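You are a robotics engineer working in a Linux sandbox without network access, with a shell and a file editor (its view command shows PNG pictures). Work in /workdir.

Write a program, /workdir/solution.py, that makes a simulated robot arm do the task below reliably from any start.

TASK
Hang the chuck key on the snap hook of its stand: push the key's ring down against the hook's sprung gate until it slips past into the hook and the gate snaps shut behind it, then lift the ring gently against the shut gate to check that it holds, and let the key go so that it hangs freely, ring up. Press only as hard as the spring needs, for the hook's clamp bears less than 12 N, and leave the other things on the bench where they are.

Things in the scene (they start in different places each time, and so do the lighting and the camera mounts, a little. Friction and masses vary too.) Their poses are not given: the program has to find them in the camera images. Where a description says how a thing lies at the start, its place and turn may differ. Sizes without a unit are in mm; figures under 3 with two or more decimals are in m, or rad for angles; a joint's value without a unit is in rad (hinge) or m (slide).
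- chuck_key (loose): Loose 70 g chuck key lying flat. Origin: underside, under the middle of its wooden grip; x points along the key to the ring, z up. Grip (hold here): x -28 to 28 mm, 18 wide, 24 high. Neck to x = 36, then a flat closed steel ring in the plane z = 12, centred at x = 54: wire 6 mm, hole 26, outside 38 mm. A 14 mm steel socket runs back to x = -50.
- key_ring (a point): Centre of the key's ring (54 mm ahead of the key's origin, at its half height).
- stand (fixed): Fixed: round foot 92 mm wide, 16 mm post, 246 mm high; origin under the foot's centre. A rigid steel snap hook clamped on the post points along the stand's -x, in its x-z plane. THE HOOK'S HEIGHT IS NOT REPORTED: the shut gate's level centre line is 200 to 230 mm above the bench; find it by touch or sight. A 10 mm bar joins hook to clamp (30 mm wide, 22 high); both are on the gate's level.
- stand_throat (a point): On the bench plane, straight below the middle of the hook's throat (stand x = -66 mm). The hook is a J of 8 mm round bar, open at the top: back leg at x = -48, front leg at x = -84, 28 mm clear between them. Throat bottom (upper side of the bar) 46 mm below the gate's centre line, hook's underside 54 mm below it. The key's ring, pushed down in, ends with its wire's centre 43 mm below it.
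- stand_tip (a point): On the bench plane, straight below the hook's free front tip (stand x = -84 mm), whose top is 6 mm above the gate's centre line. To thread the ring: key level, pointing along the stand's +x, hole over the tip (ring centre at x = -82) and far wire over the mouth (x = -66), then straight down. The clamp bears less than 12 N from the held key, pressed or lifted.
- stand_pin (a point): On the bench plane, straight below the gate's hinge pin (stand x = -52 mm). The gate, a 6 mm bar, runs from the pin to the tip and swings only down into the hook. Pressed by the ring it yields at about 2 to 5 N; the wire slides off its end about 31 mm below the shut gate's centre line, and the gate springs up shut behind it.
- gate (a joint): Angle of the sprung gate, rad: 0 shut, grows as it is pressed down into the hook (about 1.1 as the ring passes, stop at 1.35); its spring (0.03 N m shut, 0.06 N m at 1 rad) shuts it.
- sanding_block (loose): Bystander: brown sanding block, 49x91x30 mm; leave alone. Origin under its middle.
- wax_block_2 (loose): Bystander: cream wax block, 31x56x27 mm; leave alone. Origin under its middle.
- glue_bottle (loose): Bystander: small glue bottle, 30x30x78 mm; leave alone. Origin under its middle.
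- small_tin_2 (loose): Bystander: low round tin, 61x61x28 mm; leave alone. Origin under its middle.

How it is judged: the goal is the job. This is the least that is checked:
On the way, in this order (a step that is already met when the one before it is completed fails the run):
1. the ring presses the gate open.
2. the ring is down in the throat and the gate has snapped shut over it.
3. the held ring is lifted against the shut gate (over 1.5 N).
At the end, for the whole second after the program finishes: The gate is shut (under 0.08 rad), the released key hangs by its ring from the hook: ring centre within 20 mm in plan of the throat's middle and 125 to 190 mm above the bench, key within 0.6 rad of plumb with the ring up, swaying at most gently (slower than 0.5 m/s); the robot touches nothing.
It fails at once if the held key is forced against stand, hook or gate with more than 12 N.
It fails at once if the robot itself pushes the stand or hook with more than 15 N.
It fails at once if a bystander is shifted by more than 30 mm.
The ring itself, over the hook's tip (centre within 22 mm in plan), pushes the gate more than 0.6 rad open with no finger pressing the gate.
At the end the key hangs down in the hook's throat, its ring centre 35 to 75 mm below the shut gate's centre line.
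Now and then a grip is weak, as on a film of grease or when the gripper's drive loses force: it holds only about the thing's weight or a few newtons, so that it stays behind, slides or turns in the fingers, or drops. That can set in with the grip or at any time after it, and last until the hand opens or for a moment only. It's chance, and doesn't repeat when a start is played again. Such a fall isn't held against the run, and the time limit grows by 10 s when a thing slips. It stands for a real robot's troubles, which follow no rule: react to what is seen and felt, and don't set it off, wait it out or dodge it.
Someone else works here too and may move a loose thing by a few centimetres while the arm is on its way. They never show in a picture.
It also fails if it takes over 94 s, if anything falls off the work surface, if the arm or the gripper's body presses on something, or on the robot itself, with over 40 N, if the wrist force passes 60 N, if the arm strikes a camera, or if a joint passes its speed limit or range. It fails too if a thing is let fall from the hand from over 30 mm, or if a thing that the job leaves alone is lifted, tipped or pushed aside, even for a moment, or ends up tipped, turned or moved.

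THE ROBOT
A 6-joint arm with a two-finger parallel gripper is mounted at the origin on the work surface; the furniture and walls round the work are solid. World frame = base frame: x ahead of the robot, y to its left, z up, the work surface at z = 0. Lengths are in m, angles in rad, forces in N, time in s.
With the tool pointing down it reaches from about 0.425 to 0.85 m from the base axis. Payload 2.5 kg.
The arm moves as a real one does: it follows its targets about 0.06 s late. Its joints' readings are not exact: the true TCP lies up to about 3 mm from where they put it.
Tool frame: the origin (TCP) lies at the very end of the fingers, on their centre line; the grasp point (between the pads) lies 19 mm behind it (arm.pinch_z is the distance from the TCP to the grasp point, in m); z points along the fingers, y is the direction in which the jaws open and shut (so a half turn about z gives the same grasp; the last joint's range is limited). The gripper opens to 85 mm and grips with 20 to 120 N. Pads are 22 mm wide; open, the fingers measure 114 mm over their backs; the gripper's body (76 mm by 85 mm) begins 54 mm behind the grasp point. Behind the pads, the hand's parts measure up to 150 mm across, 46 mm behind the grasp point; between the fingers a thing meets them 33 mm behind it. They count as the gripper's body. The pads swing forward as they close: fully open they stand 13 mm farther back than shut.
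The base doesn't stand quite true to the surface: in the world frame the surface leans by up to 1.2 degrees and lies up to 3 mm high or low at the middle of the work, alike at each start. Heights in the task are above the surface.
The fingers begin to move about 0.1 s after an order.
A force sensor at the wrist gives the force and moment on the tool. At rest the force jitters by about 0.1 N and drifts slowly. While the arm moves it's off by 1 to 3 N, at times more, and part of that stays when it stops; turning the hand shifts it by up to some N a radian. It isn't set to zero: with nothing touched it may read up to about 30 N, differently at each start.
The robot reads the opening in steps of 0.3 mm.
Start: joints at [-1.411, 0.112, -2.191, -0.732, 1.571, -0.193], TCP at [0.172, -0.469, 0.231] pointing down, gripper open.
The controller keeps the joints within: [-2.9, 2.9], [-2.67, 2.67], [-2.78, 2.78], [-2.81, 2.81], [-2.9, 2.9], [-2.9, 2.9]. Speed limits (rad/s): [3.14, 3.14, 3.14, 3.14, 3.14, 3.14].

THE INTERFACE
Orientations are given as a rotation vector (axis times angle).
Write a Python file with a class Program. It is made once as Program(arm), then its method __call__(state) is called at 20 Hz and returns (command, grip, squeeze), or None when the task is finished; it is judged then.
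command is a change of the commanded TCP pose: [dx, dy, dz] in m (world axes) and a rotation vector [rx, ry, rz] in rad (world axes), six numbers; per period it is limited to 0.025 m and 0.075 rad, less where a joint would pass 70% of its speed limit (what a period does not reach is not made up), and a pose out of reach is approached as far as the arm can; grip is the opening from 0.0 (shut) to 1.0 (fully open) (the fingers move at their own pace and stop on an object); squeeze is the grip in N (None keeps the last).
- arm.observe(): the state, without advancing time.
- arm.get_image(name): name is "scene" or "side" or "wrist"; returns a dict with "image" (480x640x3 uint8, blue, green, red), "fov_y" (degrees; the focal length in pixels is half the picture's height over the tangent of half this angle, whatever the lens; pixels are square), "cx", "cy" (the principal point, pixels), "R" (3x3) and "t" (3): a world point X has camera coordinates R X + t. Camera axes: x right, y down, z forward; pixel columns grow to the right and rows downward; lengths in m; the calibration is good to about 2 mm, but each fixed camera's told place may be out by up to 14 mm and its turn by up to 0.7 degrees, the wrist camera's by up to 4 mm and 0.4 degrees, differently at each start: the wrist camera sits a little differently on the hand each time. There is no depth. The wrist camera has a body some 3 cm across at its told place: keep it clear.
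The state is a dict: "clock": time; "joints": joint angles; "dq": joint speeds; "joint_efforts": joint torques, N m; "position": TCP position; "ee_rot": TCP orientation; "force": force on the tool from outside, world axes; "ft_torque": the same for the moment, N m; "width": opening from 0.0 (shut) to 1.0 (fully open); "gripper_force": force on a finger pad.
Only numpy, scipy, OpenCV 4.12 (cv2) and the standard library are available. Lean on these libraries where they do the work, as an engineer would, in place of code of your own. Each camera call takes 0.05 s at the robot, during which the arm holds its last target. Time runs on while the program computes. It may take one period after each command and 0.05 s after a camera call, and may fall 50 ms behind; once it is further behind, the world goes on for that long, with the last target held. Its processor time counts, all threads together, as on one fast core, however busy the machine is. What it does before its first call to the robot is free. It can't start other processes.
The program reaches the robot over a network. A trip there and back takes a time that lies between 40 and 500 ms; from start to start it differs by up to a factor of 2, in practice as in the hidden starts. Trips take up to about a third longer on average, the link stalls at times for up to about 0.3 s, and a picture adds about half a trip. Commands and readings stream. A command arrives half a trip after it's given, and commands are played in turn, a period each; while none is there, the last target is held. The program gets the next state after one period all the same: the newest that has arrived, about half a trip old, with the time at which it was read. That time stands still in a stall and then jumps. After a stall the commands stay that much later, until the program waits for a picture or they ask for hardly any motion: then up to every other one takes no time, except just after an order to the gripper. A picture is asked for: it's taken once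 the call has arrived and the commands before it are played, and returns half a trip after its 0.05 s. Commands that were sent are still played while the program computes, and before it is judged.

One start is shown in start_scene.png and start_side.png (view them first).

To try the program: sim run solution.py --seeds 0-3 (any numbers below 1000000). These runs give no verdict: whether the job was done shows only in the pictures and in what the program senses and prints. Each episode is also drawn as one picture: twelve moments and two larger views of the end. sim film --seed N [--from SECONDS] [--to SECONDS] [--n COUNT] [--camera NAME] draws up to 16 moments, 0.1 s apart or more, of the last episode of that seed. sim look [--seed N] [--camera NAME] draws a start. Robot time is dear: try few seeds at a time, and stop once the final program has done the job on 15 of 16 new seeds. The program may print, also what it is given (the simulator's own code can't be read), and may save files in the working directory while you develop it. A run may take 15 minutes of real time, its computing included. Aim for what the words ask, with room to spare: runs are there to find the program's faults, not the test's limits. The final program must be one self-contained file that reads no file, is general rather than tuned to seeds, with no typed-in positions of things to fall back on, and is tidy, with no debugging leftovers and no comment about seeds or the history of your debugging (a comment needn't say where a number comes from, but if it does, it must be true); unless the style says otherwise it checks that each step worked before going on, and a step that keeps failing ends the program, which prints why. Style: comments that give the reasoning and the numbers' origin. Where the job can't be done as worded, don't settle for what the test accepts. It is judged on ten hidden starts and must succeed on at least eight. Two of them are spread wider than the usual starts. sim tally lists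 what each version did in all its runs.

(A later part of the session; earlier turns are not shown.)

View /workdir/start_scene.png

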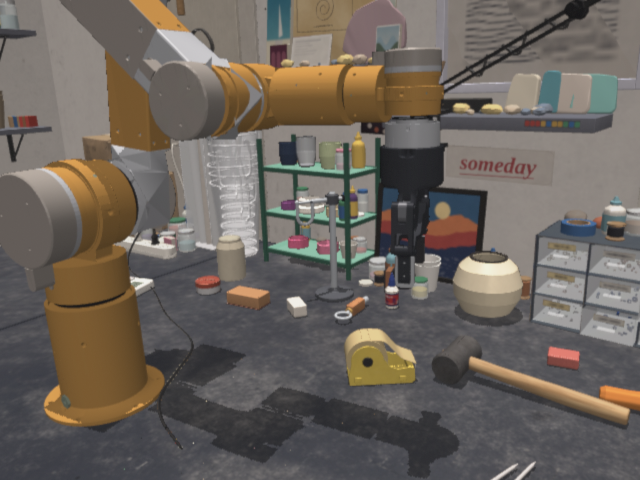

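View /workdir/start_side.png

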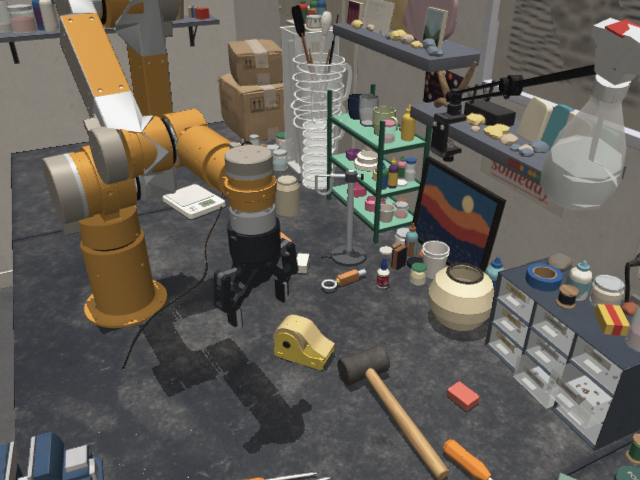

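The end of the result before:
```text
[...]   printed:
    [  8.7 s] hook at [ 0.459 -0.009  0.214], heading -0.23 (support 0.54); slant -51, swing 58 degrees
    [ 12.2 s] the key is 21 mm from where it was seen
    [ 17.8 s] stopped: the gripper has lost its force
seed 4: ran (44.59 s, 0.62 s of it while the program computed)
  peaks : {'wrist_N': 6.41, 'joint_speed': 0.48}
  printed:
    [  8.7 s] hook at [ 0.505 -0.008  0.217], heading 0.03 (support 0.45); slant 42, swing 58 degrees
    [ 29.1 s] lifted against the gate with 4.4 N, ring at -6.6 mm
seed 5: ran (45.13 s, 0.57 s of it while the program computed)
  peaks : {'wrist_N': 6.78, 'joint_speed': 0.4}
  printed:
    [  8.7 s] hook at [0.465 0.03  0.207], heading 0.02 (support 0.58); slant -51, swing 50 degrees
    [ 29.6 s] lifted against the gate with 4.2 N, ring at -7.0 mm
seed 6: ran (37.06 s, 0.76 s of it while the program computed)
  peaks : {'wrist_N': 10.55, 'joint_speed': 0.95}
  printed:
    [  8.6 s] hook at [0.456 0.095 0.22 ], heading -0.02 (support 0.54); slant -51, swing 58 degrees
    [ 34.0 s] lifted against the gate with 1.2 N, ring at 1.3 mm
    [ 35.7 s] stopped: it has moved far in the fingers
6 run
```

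```bash
cd /workdir; python3 an.py 6 fits 5; python3 an.py 6 16 36 4; python3 an.py 3 15.5 19 2
```

View /workdir/m.png

```text
  8.6 v4 hook  q=0.56 [455.6  95.4 220.3  -1.1  -0.3   0. ] d [-0.4 -1.5  1.3] 
  8.6 v4 end   q=0.52 [455.6  95.5 242.3  -1.1  -0.3   0. ] d [ 0.1  0.1 -3.7] 
  8.6 v4 hook  q=0.54 [455.7  95.4 220.4  -1.   -0.3   0. ] d [0.1 0.  0. ] 
 12.9 v6 lying q=0.80 [ 416.6 -281.8   12.4 -156.    -0.1    0.1] d [-0.9  0.4  0.4] 
 14.1 v7 lying q=0.85 [ 416.3 -281.9   13.1 -156.1   -0.1    0.4] d [-0.3 -0.1  0.7] 
 15.7 v8 lying q=0.87 [ 416.2 -282.    13.2 -156.6   -0.4   -0.7] d [-0.1 -0.1  0.1] 
 16.4 v9 held  q=0.93 [ 54.1   0.1  -4.7  -0.6   0.5 180. ] d [-0.1  0.1 -0.3] [ -33.6 -378.4 -206.8 -154.4   -0.7   -0.1]
 17.5 v10 held  q=0.94 [ 54.    0.   -4.8  -0.7   0.5 180. ] d [ 0.1 -0.1  0.1] [ -33.8 -378.2 -181.7 -154.4   -0.8   -0.1]
 21.6 v11 held  q=0.84 [ 54.    0.1  -4.5  -0.6   0.2 180. ] d [-0.1 -0.  -0.3] [  2.1  -0.4  39.9 -51.1   0.3   0. ]
 21.6 v11 hook  q=0.58 [455.4  94.4 220.1  -1.   -0.3   0. ] d [-0.3 -1.  -0.3] 
 22.7 v12 held  q=0.85 [ 54.    0.   -4.5  -0.6   0.2 180. ] d [ 0.   0.1 -0. ] [  1.9   0.4  15.3 -51.    0.    0. ]
 22.7 v12 hook  q=0.53 [455.2  94.2 220.1  -1.   -0.3   0. ] d [-0.2 -0.2  0. ] 
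 24.5 v13 held  q=0.87 [  53.9    0.2   -4.8   -0.6    0.5 -180. ] d [-0.1 -0.1  0.2] [  1.3   0.4  -8.1 -51.   -0.2  -0. ]
 26.8 v14 held  q=0.81 [  53.9    0.2   -4.3   -0.6   -0.  -180. ] d [ 0.   0.  -0.5] [  1.9   0.2 -38.3 -51.    0.4   0. ]
 35.7 v15 held  q=0.20 [  50.5   -0.4   -5.    -0.7    0.8 -180. ] d [-1.7  3.   0.7] [  3.1   1.1 -18.7 -50.9  -1.6   0.4]
16.03 [ 465.7 -260.3    8.2] F [0. 0. 0.] e [-0.   0.2 -0.1] w21.6 g0 pick/close_on_key/wait
16.23 [ -33.6 -378.4 -206.8 -154.4   -0.7] F [-0.2 -0.2  3.3] e [-0.4  0.5 -0.5] w15.2 g99 pick/move/follow
16.55 [ -33.8 -378.3 -206.8 -154.4   -0.7] F [ 0.2 -0.3  0.6] e [-0.2  0.4  4.8] w15.2 g99 pick/move/follow
16.75 [ -34.3 -377.9 -199.1 -154.4   -0.8] F [ 0.4 -0.6 -1.5] e [ 0.3 -0.  11.4] w15.2 g99 pick/move/follow
16.95 [ -33.2 -378.6 -183.8 -154.4   -0.7] F [-0.2 -0.4  0.8] e [-0.7  0.7  1.3] w15.2 g99 pick/move/follow
17.05 [ -33.4 -378.5 -181.5 -154.4   -0.7] F [-0.2 -0.5 -0.2] e [-0.5  0.6 -0.9] w15.2 g99 pick/move/settle
17.51 [ -33.7 -378.3 -181.7 -154.4   -0.8] F [ 0.1  0.1 -0.6] e [-0.1  0.3  0.6] w15.2 g99 thread/rise/move/follow
17.71 [ -34.9 -377.4 -180.1 -154.4   -0.9] F [ 0.4  0.1 -2.6] e [ 1.1 -0.6 24. ] w15.2 g99 thread/rise/move/follow
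17.91 [ -35.  -377.1 -146.6 -154.4   -1. ] F [-0.7 -1.9 -0.5] e [ 1.4 -0.9 46. ] w15.2 g99 thread/rise/move/follow
18.11 [ -34.7 -377.1  -87.4 -154.4   -0.9] F [-0.4 -2.1 -0.9] e [ 1.4 -0.9 46. ] w15.2 g99 thread/rise/move/follow
18.32 [ -34.5 -376.8  -25.6 -154.4   -0.9] F [-0.5 -0.7 -1.9] e [ 1.6 -1.1 43.3] w15.2 g99 thread/rise/move/follow
18.51 [ -34.  -376.9   30.2 -154.4   -0.8] F [0.1 1.3 1.4] e [ 1.5 -1.1 31. ] w15.2 g99 thread/rise/move/follow
18.71 [ -33.2 -377.4   66.7 -154.4   -0.7] F [ 1.1 -0.8  1.3] e [ 0.9 -0.6  2.9] w15.2 g99 thread/rise/move/follow
18.91 [ -33.6 -377.    69.1 -154.4   -0.8] F [-0.2 -0.2 -0.8] e [0.5 7.3 0.6] w15.2 g99 thread/move/follow
19.12 [ -33.6 -365.9   68.3 -150.1   -0.9] F [-0.5 -2.9  0.8] e [-2.3 34.4  1.5] w15.2 g99 thread/move/follow
19.31 [ -32.4 -328.    68.7 -138.    -0.7] F [-1.   0.9 -1.4] e [-3.5 43.7  0.9] w15.2 g98 thread/move/follow
19.51 [ -28.1 -280.4   69.8 -123.2   -0.5] F [-1.2 -0.5 -0.3] e [-4.2 43.7 -0.4] w15.2 g98 thread/move/follow
19.71 [ -22.5 -229.8   70.  -108.4   -0.4] F [0.4 0.6 1.6] e [-4.3 43.7 -0.6] w15.2 g98 thread/move/follow
19.91 [ -15.6 -175.8   70.1  -93.7   -0.3] F [ 0.1  0.4 -2.5] e [-4.3 43.7 -0.8] w15.2 g98 thread/move/follow
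20.11 [  -8.6 -118.3   70.1  -78.9   -0.2] F [-0.8 -0.4 -0.6] e [-4.3 43.8 -0.9] w15.2 g98 thread/move/follow
20.15 [  -7.1 -105.9   70.1  -75.8   -0.1] F [0.1 0.7 1.2] e [-8.1 80.6 -0.9] w15.2 g98 thread/move/follow
20.51 [ -1.7 -47.3  69.2 -61.6  -0. ] F [-1.5  2.3 -0.2] e [-3.5 41.8 -0.1] w15.2 g98 thread/move/follow
20.71 [  1.2  -6.4  68.8 -52.4   0.1] F [-1.   0.9  0.3] e [ 0.3  5.6 -3.3] w15.2 g98 thread/travel/move/follow
20.91 [  2.3  -1.2  69.2 -51.1   0. ] F [-0.8 -0.5 -0.7] e [ -0.2   1.1 -22. ] w15.2 g98 thread/travel/move/follow
21.11 [  3.2  -0.8  59.9 -51.1  -0.1] F [-0.2 -1.2  0.3] e [ -1.2   0.8 -19.8] w15.2 g98 thread/travel/move/follow
21.31 [  1.7  -1.   40.9 -51.1   0.1] F [ 0.1 -0.  -1.7] e [ 0.2  1.  -1. ] w15.2 g98 thread/travel/move/settle
21.51 [  2.4   0.5  40.1 -51.1   0.3] F [-0.3 -0.2 -0.5] e [-0.  -0.  -0.1] w15.2 g98 thread/move/follow
21.84 [  2.4   0.7  40.1 -51.1   0.3] F [-0.2 -0.2 -0.4] e [-0.  -0.3 -4.5] w15.2 g98 thread/move/follow
22.04 [  2.6   0.9  34.2 -51.    0.2] F [-0.4 -0.3 -0.4] e [ -0.4  -0.8 -11.9] w15.2 g98 thread/move/follow
22.25 [  1.5   0.5  18.8 -51.    0.1] F [-0.2 -0.2 -1.1] e [ 0.6 -0.5 -3.6] w15.2 g98 thread/move/follow
22.44 [  1.8   0.3  15.1 -51.    0. ] F [-0.6 -0.3 -0.5] e [ 0.2 -0.3 -0.1] w15.2 g98 thread/move/settle
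22.77 [  2.1   0.6  15.3 -51.    0. ] F [-0.6 -0.  -0.8] e [ 0.1 -0.3 -0.3] w15.2 g98 thread/feel/mean_force
22.97 [  2.    0.5  15.1 -51.    0. ] F [-0.4  0.2 -0.6] e [ 0.2 -0.2 -1.7] w15.2 g98 thread/feel/move/follow
23.18 [  2.    0.6  12.8 -51.    0. ] F [-0.6 -0.9 -0.7] e [ 0.1 -0.3 -3.3] w15.2 g98 thread/feel/move/follow
23.37 [  1.9   0.5   8.6 -51.    0. ] F [-0.8  0.1 -0.9] e [ 0.2 -0.3 -3.1] w15.2 g98 thread/feel/move/follow
23.57 [  1.9   0.5   4.5 -50.9   0. ] F [-0.1 -0.   0. ] e [ 0.2 -0.3 -3. ] w15.2 g98 thread/feel/move/follow
23.77 [  2.4   0.5   1.4 -50.9  -0.1] F [-1.   0.1  2.3] e [-0.4 -0.4 -3.9] w15.2 g99 thread/feel/move/follow
23.97 [  2.1   0.5  -3.  -50.9  -0. ] F [-0.9 -0.1  2.7] e [-0.  -0.4 -3.4] w15.2 g99 thread/feel/move/follow
24.17 [  1.5   0.4  -7.4 -50.9   0. ] F [-2.4  0.1  2.8] e [ 0.5 -0.4 -0.6] w15.2 g99 thread/feel/move/follow
24.37 [  1.4   0.5  -8.3 -51.    0. ] F [-2.6  0.1  1.9] e [ 0.7 -0.4  0.3] w15.2 g99 thread/feel/move/settle
24.68 [  1.3   0.3  -8.1 -51.   -0.2] F [-2.9  0.8  1.7] e [ 0.6 -0.4  0. ] w15.2 g99 thread/feel/move/follow
24.88 [  2.    0.3  -7.7 -51.   -0.3] F [-3.   0.1  2.1] e [-0.1 -0.3 -3.4] w15.2 g99 thread/feel/move/follow
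25.08 [  1.9   0.1 -11.7 -51.   -0.2] F [-2.4  0.8  2. ] e [ 0.1 -0.1 -3.3] w15.2 g99 thread/feel/move/follow
25.29 [  1.7  -0.  -16.2 -51.   -0.2] F [-2.7  0.8  2.1] e [ 0.3  0.  -2.8] w15.2 g99 thread/feel/move/follow
25.48 [  1.7  -0.  -19.9 -51.   -0.2] F [-2.4  0.2  1.5] e [ 0.3 -0.  -2.9] w15.2 g99 thread/feel/move/follow
25.68 [  1.7   0.1 -23.8 -51.   -0.1] F [-2.7  0.   0.8] e [ 0.3 -0.1 -3. ] w15.2 g99 thread/feel/move/follow
25.88 [  1.1   0.3 -28.4 -51.    0. ] F [-3.1  0.2 -1.7] e [ 0.9 -0.3 -2.3] w15.2 g98 thread/feel/move/follow
26.08 [  2.2   0.1 -31.1 -51.   -0.1] F [-0.8 -0.5 -0.7] e [-0.2 -0.  -3.4] w15.2 g98 thread/feel/move/follow
26.28 [  2.    0.1 -35.2 -51.   -0.1] F [-0.2 -0.6 -0.6] e [ 0.  -0.1 -2.4] w15.2 g98 thread/feel/move/follow
26.48 [  1.8   0.2 -38.  -51.   -0. ] F [-0.4 -0.2 -0.7] e [ 0.3 -0.2 -0. ] w15.2 g98 thread/feel/move/settle
26.81 [  1.9   0.2 -38.3 -51.    0.4] F [-0.1 -0.2 -0.4] e [ 0.2 -0.2 -0.1] w15.2 g98 pull_on_gate/feel/mean_force
27.01 [  1.9   0.2 -38.3 -51.    0.4] F [-0.2 -0.1 -0.3] e [ 0.1 -0.2  2.2] w15.2 g98 pull_on_gate/feel/move/follow
27.21 [  1.    0.1 -35.8 -51.    0.5] F [-1.1 -1.1 -0.8] e [ 1.  -0.1  5.5] w15.2 g98 pull_on_gate/feel/move/follow
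27.41 [  1.8  -0.1 -28.6 -51.    0.3] F [-0.5 -0.1 -0.7] e [0.2 0.1 4.3] w15.2 g98 pull_on_gate/feel/move/follow
27.61 [  1.8   0.1 -22.6 -51.    0.2] F [ 0.6  0.  -0.4] e [ 0.2 -0.1  4.3] w15.2 g98 pull_on_gate/feel/move/follow
27.81 [  1.8   0.2 -16.6 -51.    0.1] F [-0.2 -0.3 -0.5] e [ 0.2 -0.2  4.2] w15.2 g98 pull_on_gate/feel/move/follow
28.01 [  1.9   0.3 -10.8 -51.   -0. ] F [ 0.3 -0.2 -0.4] e [ 0.1 -0.2  0.8] w15.2 g98 pull_on_gate/feel/move/follow
28.21 [  1.7   0.2  -9.8 -51.   -0. ] F [-0.2 -0.3 -0.6] e [ 0.3 -0.2 -0.2] w15.2 g98 pull_on_gate/feel/move/settle
28.41 [  1.8   0.2  -9.7 -51.   -0. ] F [ 0.   0.1 -0.4] e [ 0.2 -0.2 -0.3] w15.2 g98 pull_on_gate/mean_force
28.61 [  1.8   0.2  -9.7 -51.   -0. ] F [-0.3 -0.3 -1. ] e [ 0.2 -0.2 -0.1] w15.2 g98 pull_on_gate/follow_up/follow
28.81 [  1.7   0.2  -9.9 -51.    0. ] F [-0.1 -0.3 -0.7] e [ 0.4 -0.2  0.4] w15.2 g98 pull_on_gate/follow_up/follow
29.02 [  1.7   0.2  -9.4 -51.    0. ] F [-0.3 -0.3 -0.7] e [ 0.3 -0.2  0.4] w15.2 g98 pull_on_gate/follow_up/follow
29.21 [  1.8   0.2  -8.9 -51.   -0. ] F [-0.2 -0.6 -0.8] e [ 0.2 -0.2  0.2] w15.2 g98 pull_on_gate/follow_up/follow
29.42 [  1.8   0.2  -8.4 -51.   -0. ] F [-0.6 -0.4 -0.6] e [ 0.2 -0.2  0.1] w15.2 g98 pull_on_gate/follow_up/follow
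29.62 [  1.8   0.2  -8.  -51.   -0. ] F [-0.1 -0.3 -1. ] e [ 0.2 -0.2  0.1] w15.2 g98 pull_on_gate/follow_up/follow
29.81 [  2.9  -1.8  -6.4 -51.   -0.5] F [ 4.9 -6.4 -2. ] e [-0.9  1.8 -0.6] w15.0 g97 pull_on_gate/follow_up/follow
30.02 [  2.9  -1.8  -5.9 -51.   -0.5] F [ 4.4 -5.6 -1.6] e [-0.9  1.8 -0.7] w15.0 g97 pull_on_gate/follow_up/follow
30.22 [  2.9  -1.8  -5.6 -51.   -0.5] F [ 4.2 -5.8 -1.7] e [-0.8  1.9 -0.6] w15.0 g97 pull_on_gate/follow_up/follow
30.41 [  2.8  -1.9  -5.3 -51.   -0.5] F [ 4.2 -6.2 -1.8] e [-0.8  1.9 -0.5] w15.0 g97 pull_on_gate/follow_up/follow
30.61 [  2.8  -1.9  -4.9 -51.   -0.5] F [ 4.  -6.  -2.1] e [-0.8  1.9 -0.5] w15.0 g97 pull_on_gate/follow_up/follow
30.81 [  2.8  -1.9  -4.5 -51.   -0.5] F [ 4.7 -6.3 -2.2] e [-0.8  1.9 -0.5] w15.0 g97 pull_on_gate/follow_up/follow
31.01 [  2.8  -1.9  -4.1 -51.   -0.5] F [ 4.4 -6.4 -1.9] e [-0.8  1.9 -0.5] w15.0 g97 pull_on_gate/follow_up/follow
31.21 [  2.8  -1.9  -3.7 -51.   -0.5] F [ 4.5 -6.2 -2. ] e [-0.8  1.9 -0.5] w15.0 g97 pull_on_gate/follow_up/follow
31.41 [  2.8  -1.9  -3.3 -51.   -0.5] F [ 4.3 -6.1 -1.9] e [-0.8  1.9 -0.5] w15.0 g97 pull_on_gate/follow_up/follow
31.61 [  2.8  -1.9  -2.9 -51.   -0.5] F [ 4.  -6.4 -2.3] e [-0.8  2.  -0.5] w15.0 g97 pull_on_gate/follow_up/follow
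31.81 [  2.8  -1.9  -2.5 -51.   -0.5] F [ 4.  -6.4 -2.6] e [-0.8  2.  -0.5] w15.0 g97 pull_on_gate/follow_up/follow
32.01 [  2.8  -1.9  -2.1 -51.   -0.5] F [ 4.1 -6.3 -2.4] e [-0.8  2.  -0.5] w15.0 g97 pull_on_gate/follow_up/follow
32.21 [  2.8  -1.9  -1.7 -51.   -0.5] F [ 4.3 -6.4 -2.4] e [-0.8  2.  -0.5] w15.0 g97 pull_on_gate/follow_up/follow
32.41 [  2.8  -1.9  -1.3 -51.   -0.5] F [ 4.3 -6.4 -1.9] e [-0.8  2.  -0.5] w15.0 g97 pull_on_gate/follow_up/follow
32.61 [  2.8  -1.9  -0.9 -51.   -0.5] F [ 4.5 -6.3 -2. ] e [-0.8  2.  -0.5] w15.0 g97 pull_on_gate/follow_up/follow
32.81 [  2.8  -1.9  -0.5 -51.   -0.5] F [ 4.7 -6.  -2.3] e [-0.7  2.  -0.5] w15.0 g97 pull_on_gate/follow_up/follow
33.01 [  2.8  -1.9  -0.1 -51.   -0.5] F [ 4.7 -6.1 -2.2] e [-0.8  2.  -0.5] w15.0 g97 pull_on_gate/follow_up/follow
33.21 [  2.8  -1.9   0.3 -51.   -0.5] F [ 4.5 -6.2 -2.3] e [-0.8  2.  -0.5] w15.0 g97 pull_on_gate/follow_up/follow
33.41 [  2.8  -1.9   0.7 -51.   -0.5] F [ 4.6 -6.3 -2. ] e [-0.8  2.  -0.5] w15.0 g97 pull_on_gate/follow_up/follow
33.61 [  2.8  -2.    1.1 -51.   -0.5] F [ 4.8 -6.5 -1.9] e [-0.8  2.  -0.7] w15.0 g97 pull_on_gate/mean_force
33.81 [  2.8  -1.9   1.3 -51.   -0.5] F [ 4.3 -6.6 -1.5] e [-0.8  2.  -0.9] w15.0 g97 pull_on_gate/mean_force
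34.01 [  2.8  -1.9   1.3 -51.   -0.5] F [ 4.6 -6.7 -1.5] e [-0.8  2.  -0.9] w15.0 g97 swing_down/feel/mean_force
34.21 [  2.8  -1.9   1.3 -51.   -0.5] F [ 4.4 -6.4 -1.7] e [-0.8  2.  -2.3] w15.0 g97 swing_down/feel/move/follow
34.42 [  3.6  -1.4   0.3 -51.   -0.5] F [ 2.7 -4.   1. ] e [-1.9  1.4 -8.3] w15.0 g97 swing_down/feel/move/follow
34.62 [  3.   -1.5  -7.8 -51.   -0.5] F [ 3.  -4.7  0.7] e [-1.7  1.6 -7.8] w15.0 g97 swing_down/feel/move/follow
34.81 [  3.1  -1.6 -14.7 -51.   -0.5] F [ 3.1 -5.7  1.4] e [-2.2  1.7 -8.4] w15.0 g97 swing_down/feel/move/follow
35.01 [  4.2  -1.8 -20.6 -51.   -0.7] F [ 4.  -6.   6.3] e [0. 0. 0.] w15.0 g98 swing_down/feel/move
35.21 [  5.7  -1.4 -18.5 -51.   -1. ] F [ 1.5 -0.4  1.8] e [-1.4 -0.3 -1.8] w15.0 g97 swing_down/feel/move/settle
35.41 [  5.2  -1.9 -19.  -51.   -0.9] F [ 1.9 -2.5  0.3] e [-1.   0.2 -1.3] w15.0 g97 swing_down/feel/move/settle
15.50 [ 381.1 -216.2   18.8] F [0. 0. 0.] e [ 0.3 -0.3 -5.8] w36.0 g0 pick/reach_for_key/feel/move/follow
15.60 [ 381.  -216.3   15. ] F [-0.6  0.1 -0.6] e [ 0.3 -0.2 -5.3] w36.0 g0 pick/reach_for_key/feel/move/follow
15.70 [ 380.9 -216.3   11.2] F [ 0.7 -0.8 -0.4] e [ 0.4 -0.2 -2.9] w36.0 g0 pick/reach_for_key/feel/move/follow
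15.80 [ 380.6 -216.3    8.3] F [-0.3 -0.6 -0.3] e [ 0.6 -0.3 -0.1] w36.0 g0 pick/reach_for_key/feel/move/settle
15.90 [ 380.7 -216.3    7.7] F [-1.  -0.5 -0.1] e [ 0.6 -0.2  0.4] w36.0 g0 pick/reach_for_key/feel/move/settle
16.00 [ 380.7 -216.3    7.8] F [-0.5 -0.7 -0. ] e [ 0.6 -0.2  0.4] w36.0 g0 pick/close_on_key/wait
16.30 [ 380.7 -216.4    7.8] F [-0.4 -0.7  0.4] e [ 0.5 -0.2  0.4] w36.0 g0 pick/close_on_key/wait
16.40 [ 380.7 -216.4    7.8] F [-0.8 -0.8  0.2] e [ 0.5 -0.2  0.4] w31.2 g0 pick/close_on_key/wait
16.50 [ 380.8 -216.5    8. ] F [-2.4  0.6  6.8] e [ 0.4 -0.   0.2] w16.8 g38 pick/close_on_key
16.60 [ 381.  -216.7    8.2] F [-0.5 -0.2  2.1] e [ 0.2  0.1 -0.1] w15.5 g99 pick/close_on_key/wait
16.83 [   4.6 -264.4 -199.4  -53.7   -0.4] F [-0.7 -0.2 -0.5] e [ 0.5 -0.1  0.6] w17.5 g18 pick/move/follow
16.93 [   4.6 -264.4 -199.4  -53.7   -0.4] F [-0.8 -0.1 -0.3] e [ 0.5 -0.1  3.1] w17.5 g17 pick/move/follow
17.03 [   4.6 -264.4 -198.5  -53.7   -0.4] F [-0.5 -0.2 -0.4] e [ 0.4 -0.   8.1] w17.5 g17 pick/move/follow
17.13 [   4.3 -264.2 -195.1  -53.7   -0.4] F [-0.4 -0.  -1.6] e [ 0.7 -0.3 12.2] w17.5 g17 pick/move/follow
17.23 [   4.4 -264.2 -187.8  -53.7   -0.4] F [-0.2 -0.9 -1.5] e [ 0.6 -0.2 10.7] w17.5 g17 pick/move/follow
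17.33 [   4.9 -264.4 -179.6  -53.7   -0.5] F [-0.4 -0.9 -0.8] e [0.2 0.1 5.2] w17.5 g17 pick/move/follow
17.43 [   5.1 -264.5 -174.6  -53.7   -0.6] F [-0.8 -0.5 -0.6] e [-0.   0.3  0.6] w17.5 g17 pick/move/follow
17.53 [   4.8 -264.4 -173.7  -53.7   -0.5] F [-0.6 -0.6 -1. ] e [ 0.2  0.1 -0.4] w17.5 g17 pick/move/settle
17.63 [   4.6 -264.2 -174.   -53.7   -0.4] F [-0.2 -0.6 -0.7] e [ 0.4 -0.  -0.1] w17.5 g17 pick/move/settle
```

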